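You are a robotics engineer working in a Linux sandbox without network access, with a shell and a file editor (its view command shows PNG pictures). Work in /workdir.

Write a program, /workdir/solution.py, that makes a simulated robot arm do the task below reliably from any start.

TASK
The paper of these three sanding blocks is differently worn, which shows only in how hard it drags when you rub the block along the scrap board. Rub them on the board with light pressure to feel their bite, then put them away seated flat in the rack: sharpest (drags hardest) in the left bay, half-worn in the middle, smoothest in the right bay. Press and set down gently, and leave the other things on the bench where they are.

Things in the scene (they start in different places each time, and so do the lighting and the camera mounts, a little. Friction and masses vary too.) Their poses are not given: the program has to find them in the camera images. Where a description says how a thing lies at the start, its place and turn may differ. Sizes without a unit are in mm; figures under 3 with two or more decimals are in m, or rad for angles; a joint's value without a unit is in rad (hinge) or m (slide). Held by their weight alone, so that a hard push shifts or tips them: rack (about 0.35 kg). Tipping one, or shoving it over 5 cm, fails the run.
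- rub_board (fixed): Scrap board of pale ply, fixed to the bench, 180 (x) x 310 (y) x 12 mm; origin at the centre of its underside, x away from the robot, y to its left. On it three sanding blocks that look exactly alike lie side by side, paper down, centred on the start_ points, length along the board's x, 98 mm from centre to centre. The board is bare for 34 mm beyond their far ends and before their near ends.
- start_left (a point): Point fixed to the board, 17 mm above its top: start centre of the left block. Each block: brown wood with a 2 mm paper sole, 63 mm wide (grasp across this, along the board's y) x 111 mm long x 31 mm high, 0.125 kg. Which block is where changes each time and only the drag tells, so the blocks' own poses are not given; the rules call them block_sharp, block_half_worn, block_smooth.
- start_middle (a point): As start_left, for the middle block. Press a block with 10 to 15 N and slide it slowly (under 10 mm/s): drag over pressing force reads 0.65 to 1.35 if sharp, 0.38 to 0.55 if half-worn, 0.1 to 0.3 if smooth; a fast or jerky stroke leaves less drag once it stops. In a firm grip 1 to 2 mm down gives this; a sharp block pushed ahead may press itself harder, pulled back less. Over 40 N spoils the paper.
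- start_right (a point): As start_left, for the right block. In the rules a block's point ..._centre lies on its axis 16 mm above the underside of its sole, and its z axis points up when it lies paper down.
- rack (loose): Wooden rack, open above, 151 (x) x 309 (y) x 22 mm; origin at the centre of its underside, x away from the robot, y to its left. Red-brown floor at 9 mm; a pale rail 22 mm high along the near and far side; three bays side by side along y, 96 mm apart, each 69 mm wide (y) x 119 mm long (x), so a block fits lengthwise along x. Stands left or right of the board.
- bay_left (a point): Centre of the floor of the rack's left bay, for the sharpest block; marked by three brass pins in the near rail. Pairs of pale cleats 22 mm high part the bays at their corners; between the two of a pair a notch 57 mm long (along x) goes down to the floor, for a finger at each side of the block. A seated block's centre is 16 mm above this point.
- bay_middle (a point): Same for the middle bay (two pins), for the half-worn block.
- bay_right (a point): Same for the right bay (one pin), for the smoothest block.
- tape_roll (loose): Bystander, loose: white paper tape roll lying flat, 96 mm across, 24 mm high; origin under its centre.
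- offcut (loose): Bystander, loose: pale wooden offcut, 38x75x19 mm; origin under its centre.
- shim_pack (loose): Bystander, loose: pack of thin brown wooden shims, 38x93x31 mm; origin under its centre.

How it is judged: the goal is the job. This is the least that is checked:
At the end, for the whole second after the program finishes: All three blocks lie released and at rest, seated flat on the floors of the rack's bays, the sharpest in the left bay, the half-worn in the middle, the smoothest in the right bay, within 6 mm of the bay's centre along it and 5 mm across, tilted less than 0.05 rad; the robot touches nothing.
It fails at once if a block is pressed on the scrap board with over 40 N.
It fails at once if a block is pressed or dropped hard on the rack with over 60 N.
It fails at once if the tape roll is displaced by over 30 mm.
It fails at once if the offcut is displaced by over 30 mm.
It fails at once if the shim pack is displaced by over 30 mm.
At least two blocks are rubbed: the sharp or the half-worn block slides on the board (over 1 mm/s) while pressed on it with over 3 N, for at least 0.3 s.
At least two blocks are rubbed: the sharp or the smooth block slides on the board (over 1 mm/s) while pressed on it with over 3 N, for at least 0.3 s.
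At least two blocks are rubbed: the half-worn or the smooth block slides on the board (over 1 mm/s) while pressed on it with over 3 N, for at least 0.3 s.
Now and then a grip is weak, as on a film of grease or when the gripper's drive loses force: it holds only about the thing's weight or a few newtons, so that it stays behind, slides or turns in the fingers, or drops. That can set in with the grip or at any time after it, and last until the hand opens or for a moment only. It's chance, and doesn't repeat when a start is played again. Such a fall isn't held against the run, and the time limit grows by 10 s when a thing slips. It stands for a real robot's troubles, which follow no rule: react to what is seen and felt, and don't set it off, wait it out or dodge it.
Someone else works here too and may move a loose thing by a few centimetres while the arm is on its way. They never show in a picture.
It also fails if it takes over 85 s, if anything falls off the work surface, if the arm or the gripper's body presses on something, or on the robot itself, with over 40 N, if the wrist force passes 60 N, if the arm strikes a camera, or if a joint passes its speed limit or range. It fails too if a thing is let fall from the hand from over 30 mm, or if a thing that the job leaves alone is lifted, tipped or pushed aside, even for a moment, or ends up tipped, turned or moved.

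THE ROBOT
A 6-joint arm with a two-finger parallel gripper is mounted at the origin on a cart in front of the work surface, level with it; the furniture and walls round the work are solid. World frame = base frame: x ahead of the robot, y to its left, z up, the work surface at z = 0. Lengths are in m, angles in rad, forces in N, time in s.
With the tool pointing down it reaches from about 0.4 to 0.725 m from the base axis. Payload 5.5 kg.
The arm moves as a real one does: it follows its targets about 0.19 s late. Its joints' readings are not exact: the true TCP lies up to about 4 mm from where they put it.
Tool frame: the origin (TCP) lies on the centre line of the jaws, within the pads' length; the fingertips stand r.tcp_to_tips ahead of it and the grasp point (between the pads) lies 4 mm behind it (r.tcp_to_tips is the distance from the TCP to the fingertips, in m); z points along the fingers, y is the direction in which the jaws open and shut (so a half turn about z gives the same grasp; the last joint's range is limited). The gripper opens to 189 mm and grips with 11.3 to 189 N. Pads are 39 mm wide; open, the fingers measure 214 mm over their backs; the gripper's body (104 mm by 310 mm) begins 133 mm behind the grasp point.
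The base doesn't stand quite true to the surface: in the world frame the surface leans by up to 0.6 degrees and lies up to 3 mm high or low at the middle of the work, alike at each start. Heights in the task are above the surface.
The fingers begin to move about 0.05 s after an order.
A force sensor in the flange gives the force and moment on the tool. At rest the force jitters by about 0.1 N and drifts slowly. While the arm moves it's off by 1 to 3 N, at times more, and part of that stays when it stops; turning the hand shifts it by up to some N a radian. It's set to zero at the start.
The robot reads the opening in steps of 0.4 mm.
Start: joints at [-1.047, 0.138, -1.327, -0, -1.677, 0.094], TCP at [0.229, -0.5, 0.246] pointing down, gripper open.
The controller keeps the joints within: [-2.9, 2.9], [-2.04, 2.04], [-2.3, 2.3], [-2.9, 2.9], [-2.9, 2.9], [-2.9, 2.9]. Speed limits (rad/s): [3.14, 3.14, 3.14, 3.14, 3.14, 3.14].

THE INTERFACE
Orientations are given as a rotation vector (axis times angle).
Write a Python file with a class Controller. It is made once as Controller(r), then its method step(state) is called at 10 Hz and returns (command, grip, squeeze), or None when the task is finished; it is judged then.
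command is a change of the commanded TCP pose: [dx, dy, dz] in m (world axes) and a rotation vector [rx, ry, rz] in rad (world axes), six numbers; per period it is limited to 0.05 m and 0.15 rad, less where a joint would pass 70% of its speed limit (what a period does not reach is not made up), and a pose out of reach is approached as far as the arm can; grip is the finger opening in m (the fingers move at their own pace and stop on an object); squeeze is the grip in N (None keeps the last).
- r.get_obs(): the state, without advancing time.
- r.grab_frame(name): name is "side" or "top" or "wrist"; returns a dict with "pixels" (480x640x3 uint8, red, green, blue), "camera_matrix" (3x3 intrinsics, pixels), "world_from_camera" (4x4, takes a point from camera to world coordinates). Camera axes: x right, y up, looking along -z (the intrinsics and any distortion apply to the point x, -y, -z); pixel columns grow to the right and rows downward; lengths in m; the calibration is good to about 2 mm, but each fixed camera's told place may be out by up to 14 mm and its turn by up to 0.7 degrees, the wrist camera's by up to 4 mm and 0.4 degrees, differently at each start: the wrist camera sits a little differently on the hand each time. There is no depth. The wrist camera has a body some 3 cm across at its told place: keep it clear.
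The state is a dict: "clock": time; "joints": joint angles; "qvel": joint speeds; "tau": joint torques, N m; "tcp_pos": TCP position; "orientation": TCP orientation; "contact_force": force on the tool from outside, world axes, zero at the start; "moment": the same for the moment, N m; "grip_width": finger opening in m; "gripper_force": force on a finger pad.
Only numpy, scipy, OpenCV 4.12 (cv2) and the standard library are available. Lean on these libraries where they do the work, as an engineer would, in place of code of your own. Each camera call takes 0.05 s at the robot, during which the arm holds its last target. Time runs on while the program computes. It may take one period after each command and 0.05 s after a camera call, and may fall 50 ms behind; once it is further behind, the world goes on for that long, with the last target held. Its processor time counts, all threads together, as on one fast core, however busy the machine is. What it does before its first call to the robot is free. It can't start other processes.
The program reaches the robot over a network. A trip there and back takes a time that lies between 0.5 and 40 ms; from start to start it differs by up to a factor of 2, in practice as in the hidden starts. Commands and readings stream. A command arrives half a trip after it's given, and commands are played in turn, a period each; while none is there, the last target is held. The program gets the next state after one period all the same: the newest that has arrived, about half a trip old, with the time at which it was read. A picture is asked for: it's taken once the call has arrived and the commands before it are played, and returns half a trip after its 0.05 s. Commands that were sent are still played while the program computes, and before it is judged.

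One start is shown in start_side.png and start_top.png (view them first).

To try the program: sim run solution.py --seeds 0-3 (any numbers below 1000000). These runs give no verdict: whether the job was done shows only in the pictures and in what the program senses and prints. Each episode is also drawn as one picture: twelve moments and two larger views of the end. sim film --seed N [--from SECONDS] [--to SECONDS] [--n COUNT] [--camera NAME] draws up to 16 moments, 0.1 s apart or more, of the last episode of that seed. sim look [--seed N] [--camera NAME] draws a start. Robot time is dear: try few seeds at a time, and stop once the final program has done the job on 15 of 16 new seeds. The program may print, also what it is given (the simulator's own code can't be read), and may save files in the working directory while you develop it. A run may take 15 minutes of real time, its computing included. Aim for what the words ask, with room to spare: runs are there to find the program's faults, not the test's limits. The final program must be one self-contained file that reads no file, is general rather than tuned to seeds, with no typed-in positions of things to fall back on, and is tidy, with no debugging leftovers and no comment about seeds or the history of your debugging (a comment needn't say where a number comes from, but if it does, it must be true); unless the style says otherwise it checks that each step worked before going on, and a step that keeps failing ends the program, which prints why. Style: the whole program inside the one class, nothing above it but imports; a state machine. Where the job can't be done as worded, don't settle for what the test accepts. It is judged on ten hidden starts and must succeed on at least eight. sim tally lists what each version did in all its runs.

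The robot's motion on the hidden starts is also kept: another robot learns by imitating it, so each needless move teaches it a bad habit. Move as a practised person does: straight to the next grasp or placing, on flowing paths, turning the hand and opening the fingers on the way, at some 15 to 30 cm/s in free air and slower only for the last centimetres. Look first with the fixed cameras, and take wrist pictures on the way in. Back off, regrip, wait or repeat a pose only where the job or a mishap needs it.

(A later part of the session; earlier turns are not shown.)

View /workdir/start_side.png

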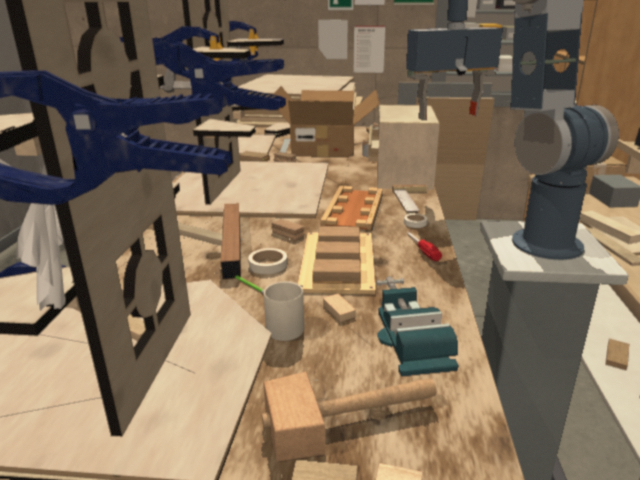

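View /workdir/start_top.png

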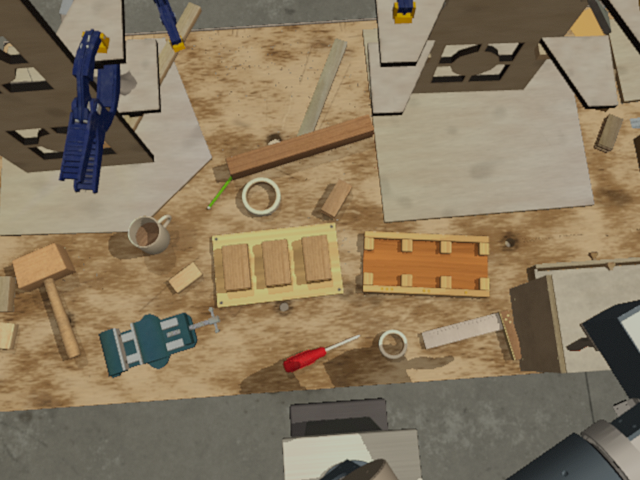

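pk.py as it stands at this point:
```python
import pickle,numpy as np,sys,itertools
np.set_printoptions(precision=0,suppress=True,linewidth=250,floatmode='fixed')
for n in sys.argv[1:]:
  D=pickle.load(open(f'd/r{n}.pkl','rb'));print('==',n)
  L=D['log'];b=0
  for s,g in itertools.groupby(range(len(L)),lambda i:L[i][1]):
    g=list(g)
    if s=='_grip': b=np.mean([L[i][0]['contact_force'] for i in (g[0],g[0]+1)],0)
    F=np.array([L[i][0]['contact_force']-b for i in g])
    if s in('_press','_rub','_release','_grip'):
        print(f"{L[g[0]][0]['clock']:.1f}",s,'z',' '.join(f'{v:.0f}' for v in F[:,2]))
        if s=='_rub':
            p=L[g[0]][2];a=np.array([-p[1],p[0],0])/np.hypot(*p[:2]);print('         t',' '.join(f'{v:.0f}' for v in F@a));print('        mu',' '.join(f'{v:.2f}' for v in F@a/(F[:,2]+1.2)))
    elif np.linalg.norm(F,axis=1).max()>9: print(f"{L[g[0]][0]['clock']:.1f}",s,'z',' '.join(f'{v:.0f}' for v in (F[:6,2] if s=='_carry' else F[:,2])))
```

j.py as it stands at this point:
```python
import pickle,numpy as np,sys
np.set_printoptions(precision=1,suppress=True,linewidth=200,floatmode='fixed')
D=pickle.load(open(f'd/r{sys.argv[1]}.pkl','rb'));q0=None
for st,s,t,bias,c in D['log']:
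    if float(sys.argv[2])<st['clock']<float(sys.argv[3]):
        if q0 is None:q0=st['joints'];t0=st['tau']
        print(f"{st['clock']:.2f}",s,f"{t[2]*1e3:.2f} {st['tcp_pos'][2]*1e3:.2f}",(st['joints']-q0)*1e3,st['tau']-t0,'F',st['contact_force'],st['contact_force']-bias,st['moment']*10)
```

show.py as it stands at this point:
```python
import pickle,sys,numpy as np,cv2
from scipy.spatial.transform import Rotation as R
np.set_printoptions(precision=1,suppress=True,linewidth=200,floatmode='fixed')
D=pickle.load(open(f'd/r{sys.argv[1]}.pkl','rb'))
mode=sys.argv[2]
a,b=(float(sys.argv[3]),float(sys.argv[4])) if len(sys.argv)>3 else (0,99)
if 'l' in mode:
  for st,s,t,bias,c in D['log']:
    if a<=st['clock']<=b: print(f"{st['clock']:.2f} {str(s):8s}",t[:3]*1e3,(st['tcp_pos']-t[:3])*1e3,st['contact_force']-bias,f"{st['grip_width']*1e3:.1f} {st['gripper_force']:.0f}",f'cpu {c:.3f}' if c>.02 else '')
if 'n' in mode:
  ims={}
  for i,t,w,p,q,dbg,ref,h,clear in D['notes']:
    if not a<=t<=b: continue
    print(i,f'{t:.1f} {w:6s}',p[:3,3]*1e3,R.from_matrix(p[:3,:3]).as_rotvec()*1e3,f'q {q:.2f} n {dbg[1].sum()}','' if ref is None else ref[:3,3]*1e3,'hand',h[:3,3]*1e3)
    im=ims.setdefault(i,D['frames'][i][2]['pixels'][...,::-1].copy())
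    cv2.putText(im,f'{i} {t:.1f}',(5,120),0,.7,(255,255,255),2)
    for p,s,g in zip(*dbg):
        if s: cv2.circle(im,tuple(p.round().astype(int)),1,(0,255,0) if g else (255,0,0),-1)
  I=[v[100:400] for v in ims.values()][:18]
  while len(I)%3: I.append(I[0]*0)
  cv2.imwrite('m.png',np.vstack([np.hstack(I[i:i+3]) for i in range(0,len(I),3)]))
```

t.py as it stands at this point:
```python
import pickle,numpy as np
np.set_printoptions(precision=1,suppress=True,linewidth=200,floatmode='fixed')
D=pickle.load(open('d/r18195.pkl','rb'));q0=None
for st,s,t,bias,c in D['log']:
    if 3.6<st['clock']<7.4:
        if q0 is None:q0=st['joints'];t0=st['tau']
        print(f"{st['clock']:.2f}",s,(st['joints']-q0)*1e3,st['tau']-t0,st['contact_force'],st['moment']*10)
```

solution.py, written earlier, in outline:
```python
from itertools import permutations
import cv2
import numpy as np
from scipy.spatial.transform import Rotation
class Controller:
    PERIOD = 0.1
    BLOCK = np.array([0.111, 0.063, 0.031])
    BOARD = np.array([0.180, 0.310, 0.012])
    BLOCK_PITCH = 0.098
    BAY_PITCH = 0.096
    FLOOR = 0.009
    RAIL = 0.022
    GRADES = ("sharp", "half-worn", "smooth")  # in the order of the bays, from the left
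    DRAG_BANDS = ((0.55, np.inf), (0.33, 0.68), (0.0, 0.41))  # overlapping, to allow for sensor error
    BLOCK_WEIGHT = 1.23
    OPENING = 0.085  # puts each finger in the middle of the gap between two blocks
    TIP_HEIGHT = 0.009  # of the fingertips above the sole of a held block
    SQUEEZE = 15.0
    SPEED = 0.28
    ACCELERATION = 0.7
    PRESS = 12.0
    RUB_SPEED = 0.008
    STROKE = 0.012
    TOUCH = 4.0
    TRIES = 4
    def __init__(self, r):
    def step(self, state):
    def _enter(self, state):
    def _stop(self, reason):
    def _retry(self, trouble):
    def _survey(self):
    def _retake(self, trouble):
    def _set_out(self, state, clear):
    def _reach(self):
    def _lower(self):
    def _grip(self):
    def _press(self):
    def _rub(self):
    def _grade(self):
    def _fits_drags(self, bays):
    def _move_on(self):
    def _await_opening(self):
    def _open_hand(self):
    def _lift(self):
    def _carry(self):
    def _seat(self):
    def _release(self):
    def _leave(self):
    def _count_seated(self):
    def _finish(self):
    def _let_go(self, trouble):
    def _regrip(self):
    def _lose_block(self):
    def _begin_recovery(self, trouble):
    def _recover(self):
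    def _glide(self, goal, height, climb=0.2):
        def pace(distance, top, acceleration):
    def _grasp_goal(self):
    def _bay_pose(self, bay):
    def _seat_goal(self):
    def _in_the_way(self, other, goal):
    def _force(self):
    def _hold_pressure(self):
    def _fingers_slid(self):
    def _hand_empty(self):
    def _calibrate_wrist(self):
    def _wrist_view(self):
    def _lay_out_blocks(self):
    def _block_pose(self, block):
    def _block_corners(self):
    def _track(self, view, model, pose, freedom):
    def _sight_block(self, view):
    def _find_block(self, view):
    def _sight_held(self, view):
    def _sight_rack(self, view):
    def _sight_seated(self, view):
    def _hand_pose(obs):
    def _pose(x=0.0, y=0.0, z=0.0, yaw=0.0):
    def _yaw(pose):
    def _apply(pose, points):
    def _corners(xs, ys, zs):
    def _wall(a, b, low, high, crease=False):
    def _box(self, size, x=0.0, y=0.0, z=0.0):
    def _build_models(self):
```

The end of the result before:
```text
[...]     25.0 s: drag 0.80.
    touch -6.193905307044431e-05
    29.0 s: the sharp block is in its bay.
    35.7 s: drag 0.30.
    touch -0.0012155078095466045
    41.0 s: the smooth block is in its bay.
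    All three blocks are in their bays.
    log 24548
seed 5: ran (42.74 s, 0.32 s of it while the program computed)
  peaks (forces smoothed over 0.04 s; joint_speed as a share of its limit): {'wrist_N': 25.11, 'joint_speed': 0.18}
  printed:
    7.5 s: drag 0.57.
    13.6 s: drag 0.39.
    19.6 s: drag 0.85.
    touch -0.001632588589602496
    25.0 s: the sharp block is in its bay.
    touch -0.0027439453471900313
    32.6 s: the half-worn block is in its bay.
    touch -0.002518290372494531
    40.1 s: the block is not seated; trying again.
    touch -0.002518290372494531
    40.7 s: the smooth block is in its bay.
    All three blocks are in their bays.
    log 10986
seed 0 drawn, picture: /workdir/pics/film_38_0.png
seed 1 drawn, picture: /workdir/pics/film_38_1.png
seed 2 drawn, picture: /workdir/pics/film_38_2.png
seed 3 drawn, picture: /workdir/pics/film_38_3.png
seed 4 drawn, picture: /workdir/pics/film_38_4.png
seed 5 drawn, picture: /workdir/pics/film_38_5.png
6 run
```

```bash
cd /workdir; python3 pk.py 33755 10986 28227; python3 j.py 33755 3.9 8.6;  python3 show.py 33755 n; python3 show.py 10986 n | grep -v rack; python3 show.py 25793 n 19 32
```

View /workdir/m.png

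```text
== 33755
4.0 _grip z -0 0 5 4 0 0 1 0
4.8 _press z 2 0 1 1 0 1 1 1 1 1 1 1 1 1 0 0 1 1 1 0 1 1 1 1 1 0 1 1 1 1 0 0
8.2 _grip z -0 0 3 -2
8.7 _press z -1 -2 -2 -1 -2 -2 -1 -1 -2 -2 -2 -1 -1 -2 -1 -1 -1 -1 -1 -1 -1 4
10.9 _rub z 13 13 13 13 13 15 14 14 12 11 10 9 8 8 8 12 15 15 14 15 14 13 10 7 7 8 7 8 8 8 14
         t -1 -0 -1 -0 -0 8 8 7 7 6 6 5 5 5 5 6 10 9 9 9 9 -0 -2 -4 -4 -4 -4 -5 -5 -6 -7
        mu -0.04 -0.03 -0.06 -0.00 -0.02 0.53 0.50 0.48 0.50 0.53 0.52 0.49 0.55 0.58 0.59 0.48 0.60 0.55 0.57 0.55 0.58 -0.00 -0.20 -0.46 -0.53 -0.43 -0.42 -0.60 -0.54 -0.58 -0.46
14.0 _carry z 15 15 14 -5 -4 -1
17.8 _release z 4 -1
20.9 _grip z -0 0 5 4
21.4 _press z 4 4 4 6
21.8 _rub z 14 16 16 16 16 17 16 16 13 12 11 10 9 9 7 7 6 6 7 7 7 15 16 15 14 15 15 15 15 16 16
         t -0 -1 -1 -0 -0 5 14 14 12 11 11 10 9 8 7 7 6 6 6 6 6 -1 -11 -13 -13 -14 -15 -15 -14 -13 -14
        mu -0.01 -0.04 -0.04 -0.03 -0.01 0.25 0.80 0.81 0.86 0.82 0.90 0.92 0.87 0.71 0.86 0.84 0.89 0.84 0.78 0.71 0.78 -0.03 -0.62 -0.82 -0.85 -0.85 -0.89 -0.89 -0.86 -0.79 -0.84
24.9 _carry z 16 16 13 -5 -0 -1
28.2 _release z 11 2
31.4 _grip z -0 0 6 5
31.8 _press z -0 0 -0 1 1 1 1 1 1 1 1 2 1 2 2 2 2 2 1 2 1 1 1 1 1 1 2 1 2 2 2 2 1 1 1 1
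35.7 _grip z 0 -0 5 3
36.1 _press z -1 -1 -1 -2 -1 -2 -1 -1 -1 -1 -1 -1 -1 -1 -1 -1 -1 -1 -1 -1 -1 -1
38.4 _rub z 8 13 16 16 16 16 18 21 20 20 19 19 18 18 17 17 16 15 15 15 15 14 13 14 14 14 15 15 16 15 15
         t 1 1 1 1 1 1 5 8 9 8 8 7 8 8 7 7 7 7 7 6 6 3 -5 -5 -5 -4 -5 -6 -6 -6 -7
        mu 0.08 0.10 0.07 0.07 0.08 0.06 0.25 0.35 0.41 0.40 0.41 0.37 0.41 0.42 0.38 0.40 0.41 0.42 0.42 0.39 0.38 0.19 -0.34 -0.31 -0.33 -0.29 -0.33 -0.35 -0.33 -0.38 -0.42
41.5 _carry z 16 17 11 -6 -3 -1
46.8 _release z 3 0
== 10986
3.7 _grip z 0 -0 3 3
4.1 _press z 3 3 4
4.4 _rub z 12 13 13 13 13 14 13 12 11 9 8 7 6 6 6 13 14 14 14 14 14 13 12 12 12 12 12 14 14 15 15
         t -0 -0 0 -0 0 2 7 7 6 6 5 5 4 4 3 8 9 9 9 9 9 3 -7 -8 -8 -8 -8 -9 -9 -9 -10
        mu -0.01 -0.01 0.03 -0.01 0.03 0.13 0.53 0.56 0.52 0.58 0.60 0.58 0.55 0.63 0.44 0.56 0.60 0.58 0.58 0.60 0.59 0.19 -0.53 -0.57 -0.58 -0.58 -0.58 -0.60 -0.63 -0.60 -0.63
7.5 _move_on z 12 -0
9.8 _grip z -0 0 1 1
10.2 _press z 1 1 1
10.5 _rub z 9 11 12 12 11 10 9 8 8 7 7 11 14 13 13 13 12 12 12 12 12 12 11 12 13 13 13 12 13 14 14
         t 0 0 5 4 4 4 4 3 3 4 3 5 5 5 4 5 5 5 4 4 4 1 -5 -5 -5 -6 -6 -6 -7 -7 -7
        mu 0.04 0.04 0.34 0.34 0.30 0.32 0.36 0.36 0.39 0.43 0.41 0.40 0.33 0.31 0.31 0.37 0.37 0.37 0.32 0.33 0.32 0.04 -0.43 -0.41 -0.40 -0.41 -0.40 -0.44 -0.45 -0.49 -0.47
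13.6 _move_on z 14
15.8 _grip z -0 0 2 2
16.1 _press z 2 2 4
16.4 _rub z 10 15 17 19 22 21 19 16 15 12 11 11 9 8 8 7 7 6 6 6 6 6 6 6 7 8 9 9 14 16 17
         t 1 1 7 8 11 15 16 13 13 12 10 9 9 9 7 7 7 6 6 6 6 6 -4 -7 -7 -8 -9 -10 -14 -15 -15
        mu 0.09 0.07 0.38 0.40 0.50 0.67 0.81 0.76 0.81 0.88 0.79 0.78 0.83 1.01 0.83 0.90 0.88 0.78 0.84 0.82 0.80 0.87 -0.52 -1.05 -0.94 -0.86 -0.93 -0.91 -0.89 -0.88 -0.85
19.6 _carry z 16 17 15 -6 -3 -1
24.5 _release z 11 -0
27.6 _grip z -0 0 4 4
32.1 _release z 8 1
35.3 _grip z -0 0 3 3
39.6 _release z 8 0
== 28227
4.2 _grip z -0 0 3 4
4.6 _press z 4 4 4 4
5.0 _rub z 13 15 16 15 16 16 15 13 12 11 10 10 9 8 6 6 5 5 5 6 15 13 13 14 14 14 15 15 15 17 17
         t 1 1 1 1 1 5 6 5 5 4 5 4 5 3 3 3 2 3 3 3 4 -4 -5 -5 -5 -5 -6 -6 -7 -7 -7
        mu 0.08 0.08 0.07 0.06 0.05 0.31 0.38 0.39 0.36 0.33 0.45 0.40 0.49 0.35 0.42 0.47 0.39 0.42 0.47 0.37 0.23 -0.28 -0.34 -0.35 -0.30 -0.32 -0.36 -0.38 -0.40 -0.38 -0.39
8.1 _move_on z 18 -1
10.3 _grip z -0 0 4 4
10.7 _press z 4 4 4 6 6
11.2 _rub z 16 17 17 17 17 17 16 15 15 12 12 11 10 10 8 9 8 8 8 8 8 8 7 7 7 13 14 13 12 13 13
         t -2 -1 -1 -1 -1 1 10 14 13 13 11 11 11 9 9 8 8 8 8 7 8 4 -6 -6 -7 -9 -12 -12 -13 -13 -13
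        mu -0.10 -0.08 -0.07 -0.07 -0.05 0.04 0.56 0.87 0.79 0.92 0.89 0.90 0.93 0.85 0.91 0.79 0.85 0.86 0.87 0.77 0.81 0.43 -0.70 -0.78 -0.90 -0.59 -0.81 -0.91 -0.95 -0.91 -0.91
14.3 _carry z 13 14 11 -6 -2 -0
18.4 _release z 12 0
21.8 _grip z -1 1 3 4
22.2 _press z 4 6
22.4 _rub z 8 15 16 16 16 16 15 14 13 13 11 11 11 10 10 10 8 9 9 8 9 9 8 8 8 9 9 8 8 13 13
         t -0 0 1 1 1 0 8 8 8 8 8 7 7 7 7 6 6 6 6 6 6 6 -3 -3 -3 -4 -4 -4 -4 -7 -8
        mu -0.01 0.02 0.03 0.04 0.03 0.02 0.47 0.53 0.57 0.59 0.65 0.58 0.56 0.62 0.60 0.55 0.63 0.59 0.62 0.62 0.61 0.62 -0.35 -0.36 -0.35 -0.34 -0.41 -0.44 -0.44 -0.48 -0.55
25.5 _carry z 14 15 13 -6 -2 0
30.5 _release z 9 0
33.6 _grip z -0 0 2 2
38.6 _release z 6 0
3.95 _grip 31.95 33.64 [0.0 0.0 0.0 0.0 0.0 0.0] [0.0 0.0 0.0 0.0 0.0 0.0] F [-6.8 -1.5 -0.6] [-1.6 -0.4  0.3] [-0.4  2.5  0.5]
4.05 _grip 31.95 32.87 [ 0.0  0.6 -1.0 -0.0  1.7  0.0] [ 0.0  0.7 -0.6 -0.1  0.1  0.1] F [-6.7 -1.3 -0.3] [-0.1  0.5  0.2] [-0.3  2.4  0.4]
4.15 _grip 31.95 32.62 [ 0.1  0.7 -1.4 -0.0  2.2 -0.0] [-0.9  1.0 -0.7 -0.2  0.1  0.1] F [-7.4 -4.4  4.8] [-0.8 -2.7  5.3] [-1.5  3.3  0.8]
4.25 _grip 31.95 32.62 [ 0.1  0.7 -1.4 -0.0  2.3  0.0] [-0.0  2.1 -1.8 -0.2  0.4  0.1] F [-7.1 -1.7  3.4] [-0.5 -0.0  3.9] [-1.8  4.2  0.6]
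4.35 _grip 31.95 32.60 [ 0.1  0.8 -1.4  0.0  2.3  0.0] [-0.1  2.7 -2.4 -0.3  0.3  0.1] F [-7.5 -1.0 -0.3] [-0.9  0.8  0.2] [1.3 4.4 0.6]
4.45 _grip 31.95 32.61 [ 0.1  0.8 -1.4 -0.0  2.5  0.0] [-0.1  3.3 -2.9 -0.3  0.4  0.1] F [-7.2 -1.4 -0.1] [-0.5  0.3  0.4] [-0.9  3.8  0.8]
4.55 _grip 31.95 32.61 [ 0.1  0.8 -1.4 -0.0  2.5  0.0] [-0.1  4.0 -3.5 -0.4  0.4  0.1] F [-7.0 -1.4  0.2] [-0.4  0.4  0.7] [-0.8  3.6  0.7]
4.65 _grip 31.95 32.60 [ 0.1  0.8 -1.4 -0.0  2.5  0.0] [-0.1  4.7 -4.1 -0.5  0.3  0.1] F [-6.9 -1.3 -0.1] [-0.3  0.5  0.4] [-0.9  3.7  0.7]
4.75 _press 31.80 32.61 [ 0.1  0.7 -1.4 -0.0  2.5  0.0] [-0.1  5.3 -2.7 -0.5  0.4  0.1] F [-6.7 -1.7  1.3] [-0.1  0.1  1.8] [-0.6  3.2  0.6]
4.85 _press 31.62 32.11 [ 0.1  1.1 -2.1  0.0  2.8  0.0] [-0.2  0.9 -0.9 -0.6 -0.1  0.1] F [-6.3 -1.1 -0.0] [0.3 0.6 0.5] [2.8 1.4 0.5]
4.95 _press 31.45 31.95 [ 0.1  1.3 -2.2  0.0  2.9  0.0] [-0.2  1.4 -1.1 -0.7 -0.0  0.1] F [-6.3 -0.3  0.1] [0.3 1.4 0.6] [3.1 1.7 0.5]
5.05 _press 31.29 31.84 [ 0.1  1.4 -2.3  0.0  3.1  0.0] [-0.2  1.3 -1.1 -0.7  0.0  0.1] F [-6.9 -0.6  0.4] [-0.3  1.1  0.9] [3.1 2.0 0.6]
5.15 _press 31.11 31.79 [ 0.1  1.4 -2.4  0.0  3.3  0.0] [-0.2  1.3 -1.0 -0.8  0.1  0.0] F [-7.2 -0.6  0.0] [-0.6  1.1  0.5] [3.0 2.6 0.5]
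5.25 _press 30.94 31.71 [ 0.1  1.5 -2.5  0.0  3.6  0.0] [-0.3  1.3 -0.9 -0.9  0.1  0.1] F [-7.2 -1.5  0.2] [-0.6  0.2  0.7] [2.7 2.7 0.5]
5.35 _press 30.78 31.62 [ 0.1  1.6 -2.6  0.0  3.9  0.0] [-0.3  1.3 -1.0 -0.9  0.1  0.1] F [-6.7 -0.6  0.8] [-0.1  1.1  1.3] [2.2 2.5 0.5]
5.45 _press 30.62 31.50 [ 0.1  1.7 -2.7  0.0  4.2  0.0] [-0.3  1.2 -1.0 -1.0  0.1  0.1] F [-6.9 -1.2  0.5] [-0.3  0.5  1.0] [1.6 2.5 0.6]
5.55 _press 30.46 31.35 [ 0.1  1.9 -2.9  0.0  4.6  0.0] [-0.4  1.3 -1.0 -1.0  0.1  0.1] F [-6.6 -1.6  0.8] [0.0 0.2 1.3] [1.3 2.2 0.5]
5.65 _press 30.29 31.20 [ 0.1  2.0 -3.0  0.0  4.9  0.0] [-0.4  1.3 -1.0 -1.2  0.1  0.1] F [-7.1 -1.3  0.5] [-0.5  0.4  1.0] [1.2 2.2 0.5]
5.75 _press 30.12 31.05 [ 0.1  2.1 -3.2 -0.0  5.3  0.0] [-0.4  1.3 -1.0 -1.2  0.1  0.1] F [-6.4 -1.8  0.2] [ 0.2 -0.0  0.7] [0.9 2.0 0.5]
5.85 _press 29.95 30.88 [ 0.1  2.3 -3.4 -0.0  5.6  0.0] [-0.4  1.3 -1.0 -1.2  0.1  0.2] F [-6.5 -1.5  0.1] [0.1 0.2 0.6] [1.0 2.1 0.5]
5.95 _press 29.78 30.72 [ 0.1  2.4 -3.6  0.0  5.9  0.0] [-0.5  1.3 -1.0 -1.4  0.1  0.1] F [-6.1 -1.7  0.2] [0.5 0.0 0.7] [1.0 2.0 0.5]
6.05 _press 29.61 30.55 [ 0.1  2.6 -3.8  0.0  6.3  0.0] [-0.4  1.3 -1.0 -1.5  0.1  0.1] F [-6.6 -1.7  0.4] [0.1 0.1 0.9] [1.1 2.1 0.5]
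6.15 _press 29.44 30.38 [ 0.1  2.7 -4.0 -0.0  6.6  0.0] [-0.5  1.3 -1.1 -1.5  0.0  0.2] F [-6.1 -1.4 -0.1] [0.5 0.3 0.4] [1.1 2.0 0.5]
6.25 _press 29.27 30.21 [ 0.1  2.9 -4.2  0.0  7.0  0.0] [-0.5  1.3 -1.0 -1.6  0.0  0.1] F [-6.4 -1.4  0.1] [0.2 0.3 0.5] [1.0 2.0 0.5]
6.35 _press 29.10 30.04 [ 0.1  3.1 -4.4  0.0  7.3  0.0] [-0.6  1.3 -1.1 -1.6  0.1  0.1] F [-6.1 -1.2  0.4] [0.5 0.6 0.9] [1.0 2.0 0.5]
6.45 _press 28.93 29.86 [ 0.1  3.2 -4.6  0.0  7.7  0.0] [-0.6  1.2 -1.0 -1.7  0.1  0.2] F [-6.2 -1.2  0.1] [0.4 0.5 0.6] [1.0 2.0 0.5]
6.55 _press 28.76 29.70 [ 0.1  3.4 -4.7  0.0  8.0  0.0] [-0.5  1.2 -1.0 -1.8  0.0  0.2] F [-6.3 -1.6  0.2] [0.3 0.1 0.7] [0.9 2.1 0.4]
6.65 _press 28.59 29.53 [ 0.1  3.5 -4.9  0.0  8.4  0.0] [-0.6  1.2 -1.1 -1.8  0.1  0.2] F [-6.2 -1.4 -0.0] [0.4 0.3 0.5] [1.0 2.1 0.5]
6.75 _press 28.43 29.37 [ 0.1  3.7 -5.1  0.0  8.7  0.0] [-0.6  1.2 -1.1 -1.9  0.0  0.1] F [-6.0 -1.0  0.6] [0.6 0.8 1.1] [1.1 2.1 0.5]
6.85 _press 28.26 29.19 [ 0.1  3.8 -5.3  0.0  9.1  0.0] [-0.6  1.2 -1.0 -2.0  0.1  0.1] F [-6.1 -1.2  0.3] [0.6 0.5 0.8] [1.0 2.1 0.5]
6.95 _press 28.09 29.02 [ 0.1  4.0 -5.5 -0.0  9.4  0.0] [-0.7  1.3 -1.1 -2.1  0.1  0.2] F [-6.7 -0.9  0.6] [-0.1  0.8  1.1] [1.1 2.2 0.5]
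7.05 _press 27.93 28.85 [ 0.1  4.1 -5.7  0.0  9.8  0.0] [-0.7  1.2 -1.0 -2.1  0.0  0.1] F [-6.5 -1.5  0.4] [0.1 0.3 0.8] [0.9 2.3 0.5]
7.15 _press 27.76 28.69 [ 0.1  4.3 -5.9  0.0 10.1  0.0] [-0.8  1.1 -1.1 -2.2  0.1  0.2] F [-6.8 -1.1  0.2] [-0.2  0.7  0.7] [1.0 2.2 0.6]
7.25 _press 27.58 28.52 [ 0.1  4.5 -6.1 -0.0 10.4  0.0] [-0.7  1.2 -1.1 -2.3  0.1  0.2] F [-6.6 -1.0 -0.2] [-0.0  0.7  0.3] [0.9 2.2 0.5]
7.35 _press 27.42 28.36 [ 0.1  4.6 -6.3 -0.0 10.8  0.0] [-0.8  1.2 -1.1 -2.3  0.1  0.2] F [-6.1 -0.8  0.5] [0.5 0.9 1.0] [0.8 2.1 0.4]
7.45 _press 27.25 28.18 [ 0.1  4.8 -6.5  0.0 11.1  0.0] [-0.8  1.2 -1.1 -2.3  0.1  0.2] F [-6.0 -1.5  0.2] [0.6 0.2 0.7] [0.7 2.0 0.3]
7.55 _press 27.08 28.02 [ 0.1  4.9 -6.6 -0.0 11.5  0.0] [-0.8  1.2 -1.2 -2.5  0.1  0.1] F [-6.0 -1.2  0.4] [0.6 0.6 0.9] [0.8 2.0 0.4]
7.65 _press 26.91 27.85 [ 0.1  5.1 -6.8 -0.0 11.8  0.0] [-0.8  1.2 -1.1 -2.5  0.1  0.2] F [-5.9 -1.4  0.2] [0.7 0.3 0.7] [0.7 1.9 0.4]
7.75 _press 26.73 27.68 [ 0.1  5.2 -7.0  0.0 12.2 -0.0] [-0.8  1.2 -1.1 -2.6  0.0  0.2] F [-6.0 -1.0 -0.3] [0.6 0.7 0.2] [0.8 1.9 0.4]
7.85 _press 26.56 27.51 [ 0.1  5.4 -7.2  0.0 12.5  0.0] [-0.9  1.2 -1.1 -2.6  0.1  0.2] F [-5.7 -1.2 -0.0] [0.9 0.6 0.5] [0.7 1.8 0.4]
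7.95 _regrip 29.33 27.33 [ 0.1  5.6 -7.4 -0.0 12.9  0.0] [-0.8  1.1 -1.1 -2.7  0.1  0.2] F [-5.5 -1.0  0.0] [1.1 0.7 0.5] [0.8 1.8 0.5]
8.05 _regrip 29.33 27.17 [ 0.1  5.7 -7.6 -0.0 13.2  0.1] [-1.0  0.4 -0.6 -2.7 -0.0  0.1] F [-5.4 -1.0 -0.8] [ 1.2  0.7 -0.3] [-0.0  1.9  0.5]
8.15 _regrip 29.33 27.15 [ 0.1  5.7 -7.6 -0.0 13.2  0.4] [ -0.9 -12.9   6.9  -2.8  -3.5   0.0] F [-5.7 -0.9 -0.3] [0.9 0.8 0.2] [-0.3  2.2  0.5]
8.25 _grip 29.33 27.17 [ 0.1  5.7 -7.6 -0.0 13.2  0.4] [ -0.9 -22.7  13.4  -2.9  -7.6  -0.1] F [-5.6 -1.5  0.1] [ 0.0 -0.3  0.2] [-0.3  2.0  0.5]
8.43 _grip 29.33 27.17 [ 0.1  5.7 -7.6 -0.0 10.2  0.4] [ -1.0 -37.5  23.1  -3.0  -7.4  -0.1] F [-6.6 -2.0  0.1] [-0.6 -0.6  0.1] [-0.6  2.2  0.3]
8.53 _grip 29.33 27.17 [ 0.1  5.7 -7.6 -0.0  9.3  0.4] [ -1.0 -45.7  28.3  -3.1  -7.4  -0.1] F [-6.6 -2.0  3.6] [-0.6 -0.5  3.6] [ 0.6  1.4 -0.1]
2 2.3 block  [506.8   5.2  15.5] [  -0.0    0.0 -108.1] q 1.00 n 90  hand [ 434.2 -142.5  176.8]
3 2.9 block  [507.2   3.8  14.9] [   0.0   -0.0 -108.0] q 0.80 n 90  hand [491.4 -28.1 104.8]
4 8.2 block  [505.7   3.3  10.7] [  -0.0    0.0 -104.4] q 0.85 n 80  hand [507.1   3.7  27.2]
5 14.4 held   [  0.6  -0.4 -15.9] [ 0.0 27.5  1.3] q 1.00 n 51 [  0.5   0.0 -16.9] hand [504.4   0.5  42.9]
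5 14.4 rack   [ 526.3 -227.1   -1.3] [ 1.3  0.0 62.5] q 0.98 n 211  hand [504.4   0.5  42.9]
6 14.9 held   [  0.7  -0.4 -15.2] [ 0.0 29.0  0.9] q 0.98 n 51 [  0.6   0.0 -15.9] hand [513.4 -70.8  56.4]
6 14.9 rack   [ 526.1 -227.7   -1.7] [ 1.2 -0.4 62.1] q 0.98 n 209  hand [513.4 -70.8  56.4]
7 15.5 held   [  0.8  -0.4 -15.1] [ 0.0 27.9  0.9] q 0.94 n 51 [  0.7   0.0 -15.2] hand [ 522.8 -194.6   55.2]
7 15.5 rack   [ 525.6 -227.5    0.4] [ 1.4 -0.2 62.5] q 0.97 n 188  hand [ 522.8 -194.6   55.2]
8 18.3 seated [-0.2 -0.6 -2.5] [-7.1 25.3  3.6] q 1.00 n 80  hand [ 520.0 -226.1   29.8]
9 19.3 block  [518.1 101.9  15.7] [  -0.0    0.0 -103.0] q 1.00 n 70  hand [526.0 -68.0 101.1]
10 19.9 block  [518.3 100.9  15.8] [   0.0   -0.0 -105.2] q 0.74 n 86  hand [520.0  60.3  98.6]
11 25.2 held   [ -0.8  -0.5 -20.2] [ 0.0 23.3  1.1] q 0.98 n 52 [  0.0   0.0 -17.6] hand [514.2  98.1  46.8]
11 25.2 rack   [ 526.6 -227.0   -1.5] [ 0.3  0.0 62.3] q 0.96 n 118  hand [514.2  98.1  46.8]
12 25.7 held   [ -1.1  -0.5 -21.0] [ 0.0 25.2  1.3] q 0.96 n 52 [ -0.8   0.0 -20.2] hand [523.1  27.7  61.7]
12 25.7 rack   [ 526.6 -227.5   -1.3] [ 0.1 -0.1 62.8] q 0.96 n 112  hand [523.1  27.7  61.7]
13 26.3 held   [ -1.0  -0.4 -20.8] [ 0.0 25.6  1.4] q 1.00 n 52 [ -1.1   0.0 -21.0] hand [520.3 -98.6  60.3]
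13 26.3 rack   [ 525.9 -227.8   -1.8] [ 0.4 -0.3 61.9] q 0.95 n 163  hand [520.3 -98.6  60.3]
14 28.7 seated [-0.3 -0.4  0.3] [-3.4 27.0  2.3] q 1.00 n 80  hand [ 516.0 -131.4   36.2]
15 29.7 block  [529.3 203.4  15.7] [  -0.0    0.0 -103.3] q 0.86 n 77  hand [529.0  25.8 100.9]
16 30.3 block  [529.2 198.7  16.1] [   0.0   -0.0 -105.5] q 0.75 n 87  hand [529.5 157.2  97.4]
17 35.7 block  [527.0 198.2  11.5] [   0.0    0.0 -101.9] q 0.82 n 80  hand [529.3 198.5  28.4]
18 41.9 held   [  0.3  -0.6 -15.0] [  0.0 -12.6   0.9] q 0.94 n 52 [ -0.4   0.0 -17.1] hand [525.3 196.4  47.8]
18 41.9 rack   [ 526.2 -227.4   -1.8] [ 0.0  0.0 57.9] q 1.00 n 22  hand [525.3 196.4  47.8]
19 43.3 held   [  0.4  -0.4 -15.2] [ 0.0 28.6  1.5] q 0.87 n 52 [  0.3   0.0 -15.0] hand [ 531.6 -152.7   71.3]
19 43.3 rack   [ 525.7 -227.4   -0.6] [ 0.5 -0.3 63.3] q 0.99 n 153  hand [ 531.6 -152.7   71.3]
20 43.9 held   [  0.3  -0.4 -15.5] [ 0.0 29.4  1.5] q 0.88 n 52 [  0.4   0.0 -15.2] hand [ 532.5 -282.4   72.7]
20 43.9 rack   [ 525.3 -227.8    2.1] [ 0.5  0.0 62.6] q 0.96 n 119  hand [ 532.5 -282.4   72.7]
21 47.3 seated [ 0.2 -0.7 -4.2] [-5.2 23.9  5.4] q 1.00 n 80  hand [ 526.4 -321.5   28.6]
22 47.9 rack   [ 524.9 -225.7    0.9] [ 0.5  0.0 63.6] q 0.79 n 179  hand [ 531.5 -324.0  109.9]
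22 47.9 found  [ 531.6 -323.5    6.2] [ 1.1 20.9 64.7] q 0.97 n 80  hand [ 531.5 -324.0  109.9]
22 47.9 seated [ 0.7 -2.0 -2.9] [ 2.6 13.0  0.5] q 0.97 n 80  hand [ 531.5 -324.0  109.9]
2 2.1 block  [ 539.0 -116.6   11.8] [ -0.0   0.0 -52.5] q 0.86 n 90  hand [ 436.1 -245.4  202.9]
3 2.6 block  [ 538.9 -117.4   11.5] [  0.0  -0.0 -61.2] q 0.81 n 93  hand [ 518.3 -145.9  111.9]
4 8.0 block  [ 533.8 -216.0   10.2] [  0.0   0.0 -60.4] q 0.79 n 63  hand [ 533.7 -116.2   35.1]
5 8.6 block  [ 533.6 -213.9   11.0] [   0.0    0.0 -100.9] q 0.71 n 86  hand [ 538.2 -163.5   91.0]
6 14.0 block  [ 528.8 -314.7    9.6] [  0.0  -0.0 -63.6] q 0.70 n 67  hand [ 528.4 -212.7   34.0]
7 14.7 block  [ 528.9 -314.2   10.1] [  0.0   0.0 -47.7] q 0.94 n 64  hand [ 532.5 -278.5   89.9]
8 19.9 held   [ -0.6  -0.5 -17.4] [ 0.0 16.4  1.0] q 0.98 n 52 [ -0.1   0.0 -17.7] hand [ 525.3 -308.9   45.0]
9 21.5 held   [ -0.7  -0.5 -18.2] [ 0.0 14.4  0.8] q 0.98 n 52 [ -0.6   0.0 -17.4] hand [566.9  67.8  61.3]
10 22.1 held   [ -0.7  -0.5 -18.1] [ 0.0 16.5  0.9] q 0.94 n 52 [ -0.7   0.0 -18.2] hand [582.7 194.0  64.9]
11 25.0 seated [ 0.0 -0.7 -1.3] [-2.2 21.6  0.1] q 1.00 n 80  hand [581.6 224.2  34.9]
12 26.1 block  [ 541.4 -119.6   10.0] [  0.0   0.0 -63.1] q 0.96 n 84  hand [564.3  41.1  95.6]
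13 26.6 block  [ 539.4 -118.5   10.9] [  0.0   0.0 -60.8] q 0.97 n 63  hand [550.7 -65.8  94.1]
14 28.4 held   [ -0.3  -0.4 -17.8] [ 0.0 13.9  1.1] q 1.00 n 52 [ -0.1   0.0 -17.8] hand [ 536.2 -116.3   45.9]
15 29.0 held   [ -0.3  -0.5 -17.1] [ 0.0 17.0  1.0] q 0.96 n 52 [ -0.3   0.0 -17.8] hand [555.6 -16.6  64.7]
16 29.6 held   [ -0.3  -0.6 -17.1] [ 0.0 16.3  0.9] q 0.98 n 52 [ -0.3   0.0 -17.1] hand [572.9 103.5  65.1]
17 32.6 seated [-0.3 -0.6 -2.7] [-12.6  21.1  -1.5] q 0.97 n 80  hand [571.0 129.4  34.2]
18 33.6 block  [ 534.1 -218.2   10.4] [  0.0   0.0 -72.1] q 0.92 n 99  hand [557.2 -55.1  95.2]
19 34.2 block  [ 534.1 -218.2   10.8] [  0.0   0.0 -65.1] q 0.94 n 64  hand [ 537.4 -181.9   91.0]
20 36.1 held   [ -0.8  -0.5 -18.3] [ 0.0 13.3  0.6] q 1.00 n 52 [ -0.2   0.0 -17.6] hand [ 530.7 -215.1   46.1]
21 36.7 held   [ -0.8  -0.5 -18.2] [ 0.0 15.6  0.7] q 0.98 n 52 [ -0.8   0.0 -18.3] hand [ 552.2 -115.6   68.8]
22 37.3 held   [ -0.9  -0.5 -18.0] [ 0.0 19.7  0.6] q 0.96 n 52 [ -0.8   0.0 -18.2] hand [561.4   6.4  65.2]
23 40.1 seated [-2.1 -0.3 -4.9] [ 6.6 15.8 -7.7] q 0.99 n 80  hand [561.4  33.4  34.3]
24 40.7 found  [568.4  34.1  14.5] [  -7.9  -39.2 -111.7] q 0.88 n 80  hand [565.9  34.1 112.1]
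24 40.7 seated [ 0.4 -2.4 -2.5] [  1.5  14.1 -12.3] q 0.90 n 80  hand [565.9  34.1 112.1]
10 19.7 held   [ -1.2  -0.5 -18.7] [ 0.0 24.2  0.3] q 1.00 n 52 [ -0.2   0.0 -17.7] hand [ 531.8 -210.7   45.0]
10 19.7 rack   [526.3 189.5   2.4] [ 0.0  0.0 -5.6] q 0.00 n 52  hand [ 531.8 -210.7   45.0]
11 20.5 held   [ -1.3  -0.4 -19.3] [ 0.0 24.6  0.2] q 0.94 n 52 [ -1.2   0.0 -18.7] hand [535.0 -55.0  64.5]
11 20.5 rack   [536.0 187.6   3.9] [  0.2   0.1 -75.6] q 0.91 n 102  hand [535.0 -55.0  64.5]
12 21.1 held   [ -1.3  -0.4 -18.9] [ 0.0 26.2  0.5] q 0.98 n 52 [ -1.3   0.0 -19.3] hand [529.9  65.4  64.6]
12 21.1 rack   [536.5 187.7   5.3] [  0.3   0.1 -76.4] q 0.93 n 133  hand [529.9  65.4  64.6]
13 24.3 seated [ 0.2 -0.6 -4.7] [-9.7 22.9  1.8] q 0.93 n 80  hand [525.6  90.4  35.8]
14 24.9 rack   [536.7 188.3   5.0] [  0.3  -0.2 -75.5] q 0.82 n 217  hand [529.5  91.8 112.3]
14 24.9 found  [531.3  89.9  11.5] [-73.4 -25.6 -81.6] q 0.93 n 102  hand [529.5  91.8 112.3]
14 24.9 seated [-0.1 -0.6 -4.5] [-6.8 12.7 -3.2] q 0.95 n 80  hand [529.5  91.8 112.3]
15 24.9 block  [530.3  92.0  10.7] [ -0.0  -0.0 -80.2] q 0.85 n 80  hand [529.3  91.7 118.8]
16 25.2 block  [530.3  92.0  10.3] [ -0.0  -0.0 -80.3] q 0.99 n 80  hand [529.1  91.7 119.9]
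17 27.4 held   [ -0.8  -0.5 -18.0] [ 0.0 21.5  0.8] q 0.96 n 52 [ -0.0   0.0 -17.7] hand [526.7  91.0  43.7]
17 27.4 rack   [536.4 188.2   4.2] [  0.4   0.1 -76.4] q 0.98 n 134  hand [526.7  91.0  43.7]
18 27.6 held   [ -0.8  -0.5 -18.2] [ 0.0 23.8  1.1] q 1.00 n 52 [ -0.8   0.0 -18.0] hand [528.7  91.6  54.0]
18 27.6 rack   [536.3 188.4   3.9] [  0.4   0.1 -76.4] q 0.99 n 140  hand [528.7  91.6  54.0]
19 27.8 held   [ -0.8  -0.4 -18.1] [ 0.0 23.0  1.0] q 0.98 n 52 [ -0.8   0.0 -18.2] hand [529.4  91.8  55.8]
19 27.8 rack   [536.5 188.3   4.1] [  0.4  -0.1 -76.6] q 0.99 n 135  hand [529.4  91.8  55.8]
20 30.8 seated [-0.4 -0.6 -4.0] [-8.8 28.3  3.0] q 0.99 n 80  hand [525.0  91.1  35.2]
21 31.3 rack   [536.3 188.6   3.9] [  0.3   0.2 -75.0] q 0.74 n 205  hand [529.4  92.3 112.2]
21 31.3 found  [531.1  90.4  11.7] [-77.8 -24.7 -78.4] q 0.91 n 102  hand [529.4  92.3 112.2]
21 31.3 seated [-0.3 -0.3 -3.7] [-5.9 22.7 -0.1] q 0.97 n 80  hand [529.4  92.3 112.2]
```

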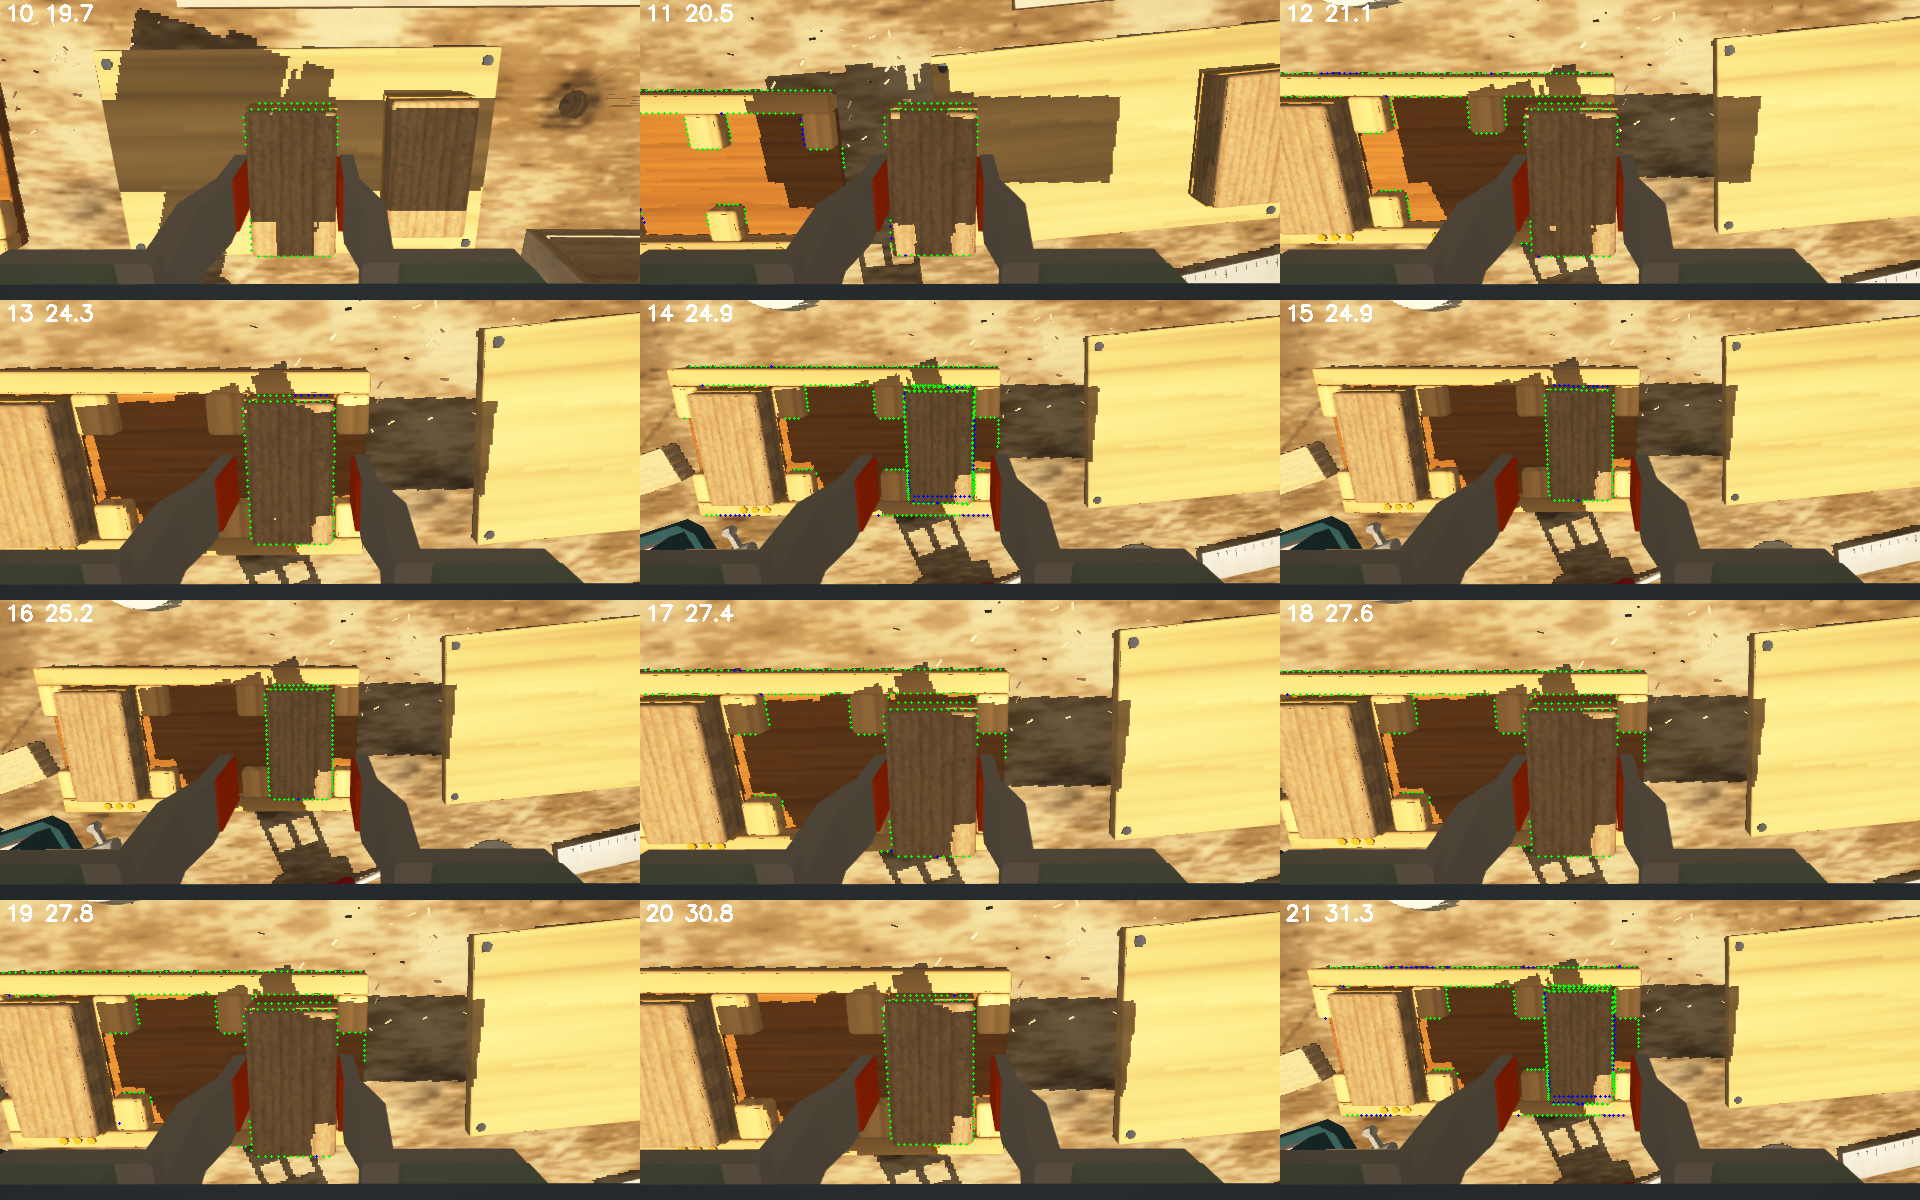

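```bash
cd /workdir; python3 show.py 33755 l 3.9 5.2;python3 show.py 33755 l 31.3 32.3; python3 show.py 24548 l 3.5 5.2; python3 show.py 25793 n 0 12
cat > t.py <<'E'
import pickle,glob,numpy as np,cv2
np.set_printoptions(precision=2,suppress=True,linewidth=200)
from solution import Controller
C=Controller.__new__(Controller);C._build_models()
from scipy.optimize import least_squares
from scipy.spatial.transform import Rotation as R
# per-edge residuals of the rack, in mm, with the pose and edge offsets fitted together
obs=[]
for f in sorted(glob.glob('d/p*')):
    F=pickle.load(open(f,'rb'))[0]
    v=C._view(F[0][2]);g=C._search(v,C.rack_model,C._pose(.56),(.17,.36),np.radians(np.arange(-32,33,4)))[0]
    for e in F[2:]:
        v=C._view(e[2]);v['clear'][350:]=0;v['clear'][250:,130:245]=0;v['clear'][250:,345:420]=0
        p,q=C._track(v,C.rack_model,g,(.01,.01,.005,.005,.005,.05))
        P,A=C._edges(v,C.rack_model[0],p); seen=C.dbg[1]
        if seen.sum()<200: continue
        at=C._project(v,C._apply(p,P));N=np.c_[A[:,1],-A[:,0],A[:,2]]
        s=np.arange(-4,4.01,.1)*1e-3
        G=np.stack([C._project(v,C._apply(p,P+N*k)) for k in s],1).astype('f4')
        pr=cv2.remap(v['image'][...,0].copy(),G,None,cv2.INTER_LINEAR);d=np.abs(pr[:,10:]-pr[:,:-10]);k=d.argmax(1)
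        ok=seen&(d.max(1)>.04)
        for i in np.where(ok)[0]:
            x,y,z=P[i]; kind=('out' if abs(x)>.07 else 'end' if abs(y)>.154 else 'rail' if abs(x)>.059 else 'cleatend' if abs(N[i,0])>.5 else 'cleatside')
            obs.append((kind+(' far' if x>0 else ' near')*(abs(N[i,0])>.5)+(' top' if z>.015 else ' low'),s[k[i]+5]*1e3))
for k in sorted({o[0] for o in obs}):
    a=[o[1] for o in obs if o[0]==k];print(k,len(a),np.percentile(a,[25,50,75]))
E
python3 t.py
```

```text
3.95 _grip    [507.2   3.8  31.9] [ 0.1 -0.1  1.7] [-1.6 -0.4  0.3] 85.2 0 
4.05 _grip    [507.2   3.8  31.9] [ 0.2 -0.1  0.9] [-0.1  0.5  0.2] 84.0 0 
4.15 _grip    [507.2   3.8  31.9] [ 0.1 -0.1  0.7] [-0.8 -2.7  5.3] 63.3 24 
4.25 _grip    [507.2   3.8  31.9] [ 0.2 -0.1  0.7] [-0.5 -0.0  3.9] 63.3 15 
4.35 _grip    [507.2   3.8  31.9] [ 0.2 -0.1  0.6] [-0.9  0.8  0.2] 63.3 9 
4.45 _grip    [507.2   3.8  31.9] [ 0.3 -0.1  0.7] [-0.5  0.3  0.4] 63.3 5 
4.55 _grip    [507.2   3.8  31.9] [ 0.3 -0.1  0.7] [-0.4  0.4  0.7] 63.3 5 
4.65 _grip    [507.2   3.8  31.9] [ 0.3 -0.1  0.7] [-0.3  0.5  0.4] 63.3 5 
4.75 _press   [507.2   3.8  31.8] [ 0.3 -0.1  0.8] [-0.1  0.1  1.8] 63.3 5 
4.85 _press   [507.2   3.8  31.6] [-0.1 -0.1  0.5] [0.3 0.6 0.5] 63.3 5 
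4.95 _press   [507.2   3.8  31.5] [-0.2 -0.1  0.5] [0.3 1.4 0.6] 63.3 5 
5.05 _press   [507.2   3.8  31.3] [-0.2 -0.1  0.6] [-0.3  1.1  0.9] 63.3 5 
5.15 _press   [507.2   3.8  31.1] [-0.2 -0.1  0.7] [-0.6  1.1  0.5] 63.3 5 
31.37 _grip    [529.2 198.7  33.1] [ 0.1 -0.2  1.9] [-1.0 -0.4 -0.8] 85.2 0 
31.47 _grip    [529.2 198.7  33.1] [ 0.2 -0.2  1.0] [-0.5  0.3  1.1] 84.0 0 
31.57 _grip    [529.2 198.7  33.1] [ 0.2 -0.2  0.7] [-0.4 -5.0  6.4] 63.3 23 
31.67 _grip    [529.2 198.7  33.1] [ 0.2 -0.2  0.7] [-0.9 -1.6  5.5] 63.3 15 
31.77 _press   [529.2 198.7  33.0] [ 0.2 -0.1  0.9] [-0.1  0.0  0.7] 63.3 12 
31.87 _press   [529.2 198.7  32.8] [ 0.3 -0.1  1.0] [-0.2 -0.4  0.8] 63.3 7 
31.97 _press   [529.2 198.7  32.6] [ 0.3 -0.1  1.2] [-0.2 -0.6  0.7] 63.3 7 
32.07 _press   [529.2 198.7  32.5] [ 0.2 -0.1  1.0] [0.4 0.8 1.8] 63.3 6 
32.17 _press   [529.2 198.7  32.3] [-0.0 -0.2  0.7] [0.2 0.3 2.1] 63.3 6 
32.27 _press   [529.2 198.7  32.2] [-0.1 -0.3  0.7] [-0.3  0.2  2.1] 63.3 6 
3.58 _lower   [496.5  18.1  31.2] [ 1.1 -0.0  9.2] [0.7 0.0 1.2] 85.2 0 
3.67 _lower   [496.5  18.1  31.2] [ 0.5 -0.1  3.9] [-0.4  0.7 -0.3] 85.2 0 
3.77 _grip    [496.5  18.1  31.2] [ 0.2 -0.1  1.7] [-0.6  0.7  1.5] 85.2 0 
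3.88 _grip    [496.5  18.1  31.2] [ 0.2 -0.1  0.9] [-0.1  0.3  0.5] 81.6 0 
3.98 _grip    [496.5  18.1  31.2] [ 0.2 -0.1  0.7] [-0.4 -0.7  4.1] 63.3 15 
4.08 _grip    [496.5  18.1  31.2] [ 0.2 -0.1  0.7] [-0.3 -0.7  4.2] 63.3 15 
4.17 _press   [496.5  18.1  31.0] [ 0.2 -0.1  0.9] [-0.9 -0.3  0.5] 63.3 15 
4.28 _press   [496.5  18.1  30.8] [ 0.3 -0.1  1.0] [ 0.1 -0.4  0.3] 63.3 15 
4.38 _press   [496.5  18.1  30.7] [ 0.3 -0.1  1.1] [ 1.2 -1.2  2.0] 63.3 15 
4.47 _press   [496.5  18.1  30.5] [ 0.1 -0.1  0.8] [ 1.1 -1.7  2.2] 63.3 15 
4.58 _press   [496.5  18.1  30.4] [-0.0 -0.1  0.7] [ 1.0 -1.7  2.4] 63.3 15 
4.67 _press   [496.5  18.1  30.2] [-0.0 -0.1  0.7] [ 0.9 -1.8  2.1] 63.3 15 
4.78 _press   [496.5  18.1  30.1] [-0.1 -0.1  0.8] [ 1.2 -2.2  1.9] 63.3 15 
4.88 _press   [496.5  18.1  29.9] [-0.0 -0.1  0.8] [ 1.3 -2.1  2.4] 63.3 15 
4.97 _press   [496.5  18.1  29.8] [-0.0 -0.1  0.8] [ 0.9 -2.1  2.0] 63.3 15 
5.08 _press   [496.5  18.1  29.6] [-0.0 -0.1  0.8] [ 0.8 -1.6  2.1] 63.3 15 
5.17 _press   [496.5  18.1  29.5] [-0.0 -0.1  0.8] [ 0.9 -1.4  2.1] 63.3 15 
2 1.9 block  [ 533.0 -114.8   13.1] [-0.0 -0.0 34.7] q 0.90 n 90  hand [ 422.4 -270.6  221.8]
3 2.6 block  [ 533.6 -116.2   12.7] [ 0.0 -0.0 24.9] q 0.81 n 94  hand [ 516.3 -145.2  112.4]
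4 7.8 held   [ -0.6  -0.2 -18.9] [ 0.0 21.1  0.3] q 0.94 n 52 [ -0.1   0.0 -17.6] hand [ 530.1 -111.8   44.7]
4 7.8 rack   [535.8 188.1   2.5] [  0.3   0.3 -77.6] q 0.85 n 71  hand [ 530.1 -111.8   44.7]
5 8.8 held   [ -0.7  -0.4 -19.1] [ 0.0 24.8  0.9] q 1.00 n 52 [ -0.6   0.0 -18.9] hand [547.4  98.7  60.2]
5 8.8 rack   [536.5 188.6   4.7] [  2.2  -0.2 -76.0] q 0.85 n 173  hand [547.4  98.7  60.2]
6 9.5 held   [ -0.7  -0.4 -19.2] [ 0.0 22.0  1.0] q 0.98 n 52 [ -0.7   0.0 -19.1] hand [545.6 251.7  65.6]
6 9.5 rack   [536.3 189.5   2.4] [  1.0  -0.3 -75.4] q 0.97 n 193  hand [545.6 251.7  65.6]
Traceback (most recent call last):
  File "/workdir/t.py", line 24, in <module>
    obs.append((kind+(' far' if x>0 else ' near')*(abs(N[i,0])>.5)+(' top' if z>.015 else ' low'),s[k[i]+5]*1e3))
                     ~~~~~~~~~~~~~~~~~~~~~~~~~~~~^^~~~~~~~~~~~~~~~
TypeError: can't multiply sequence by non-int of type 'numpy.bool'
```

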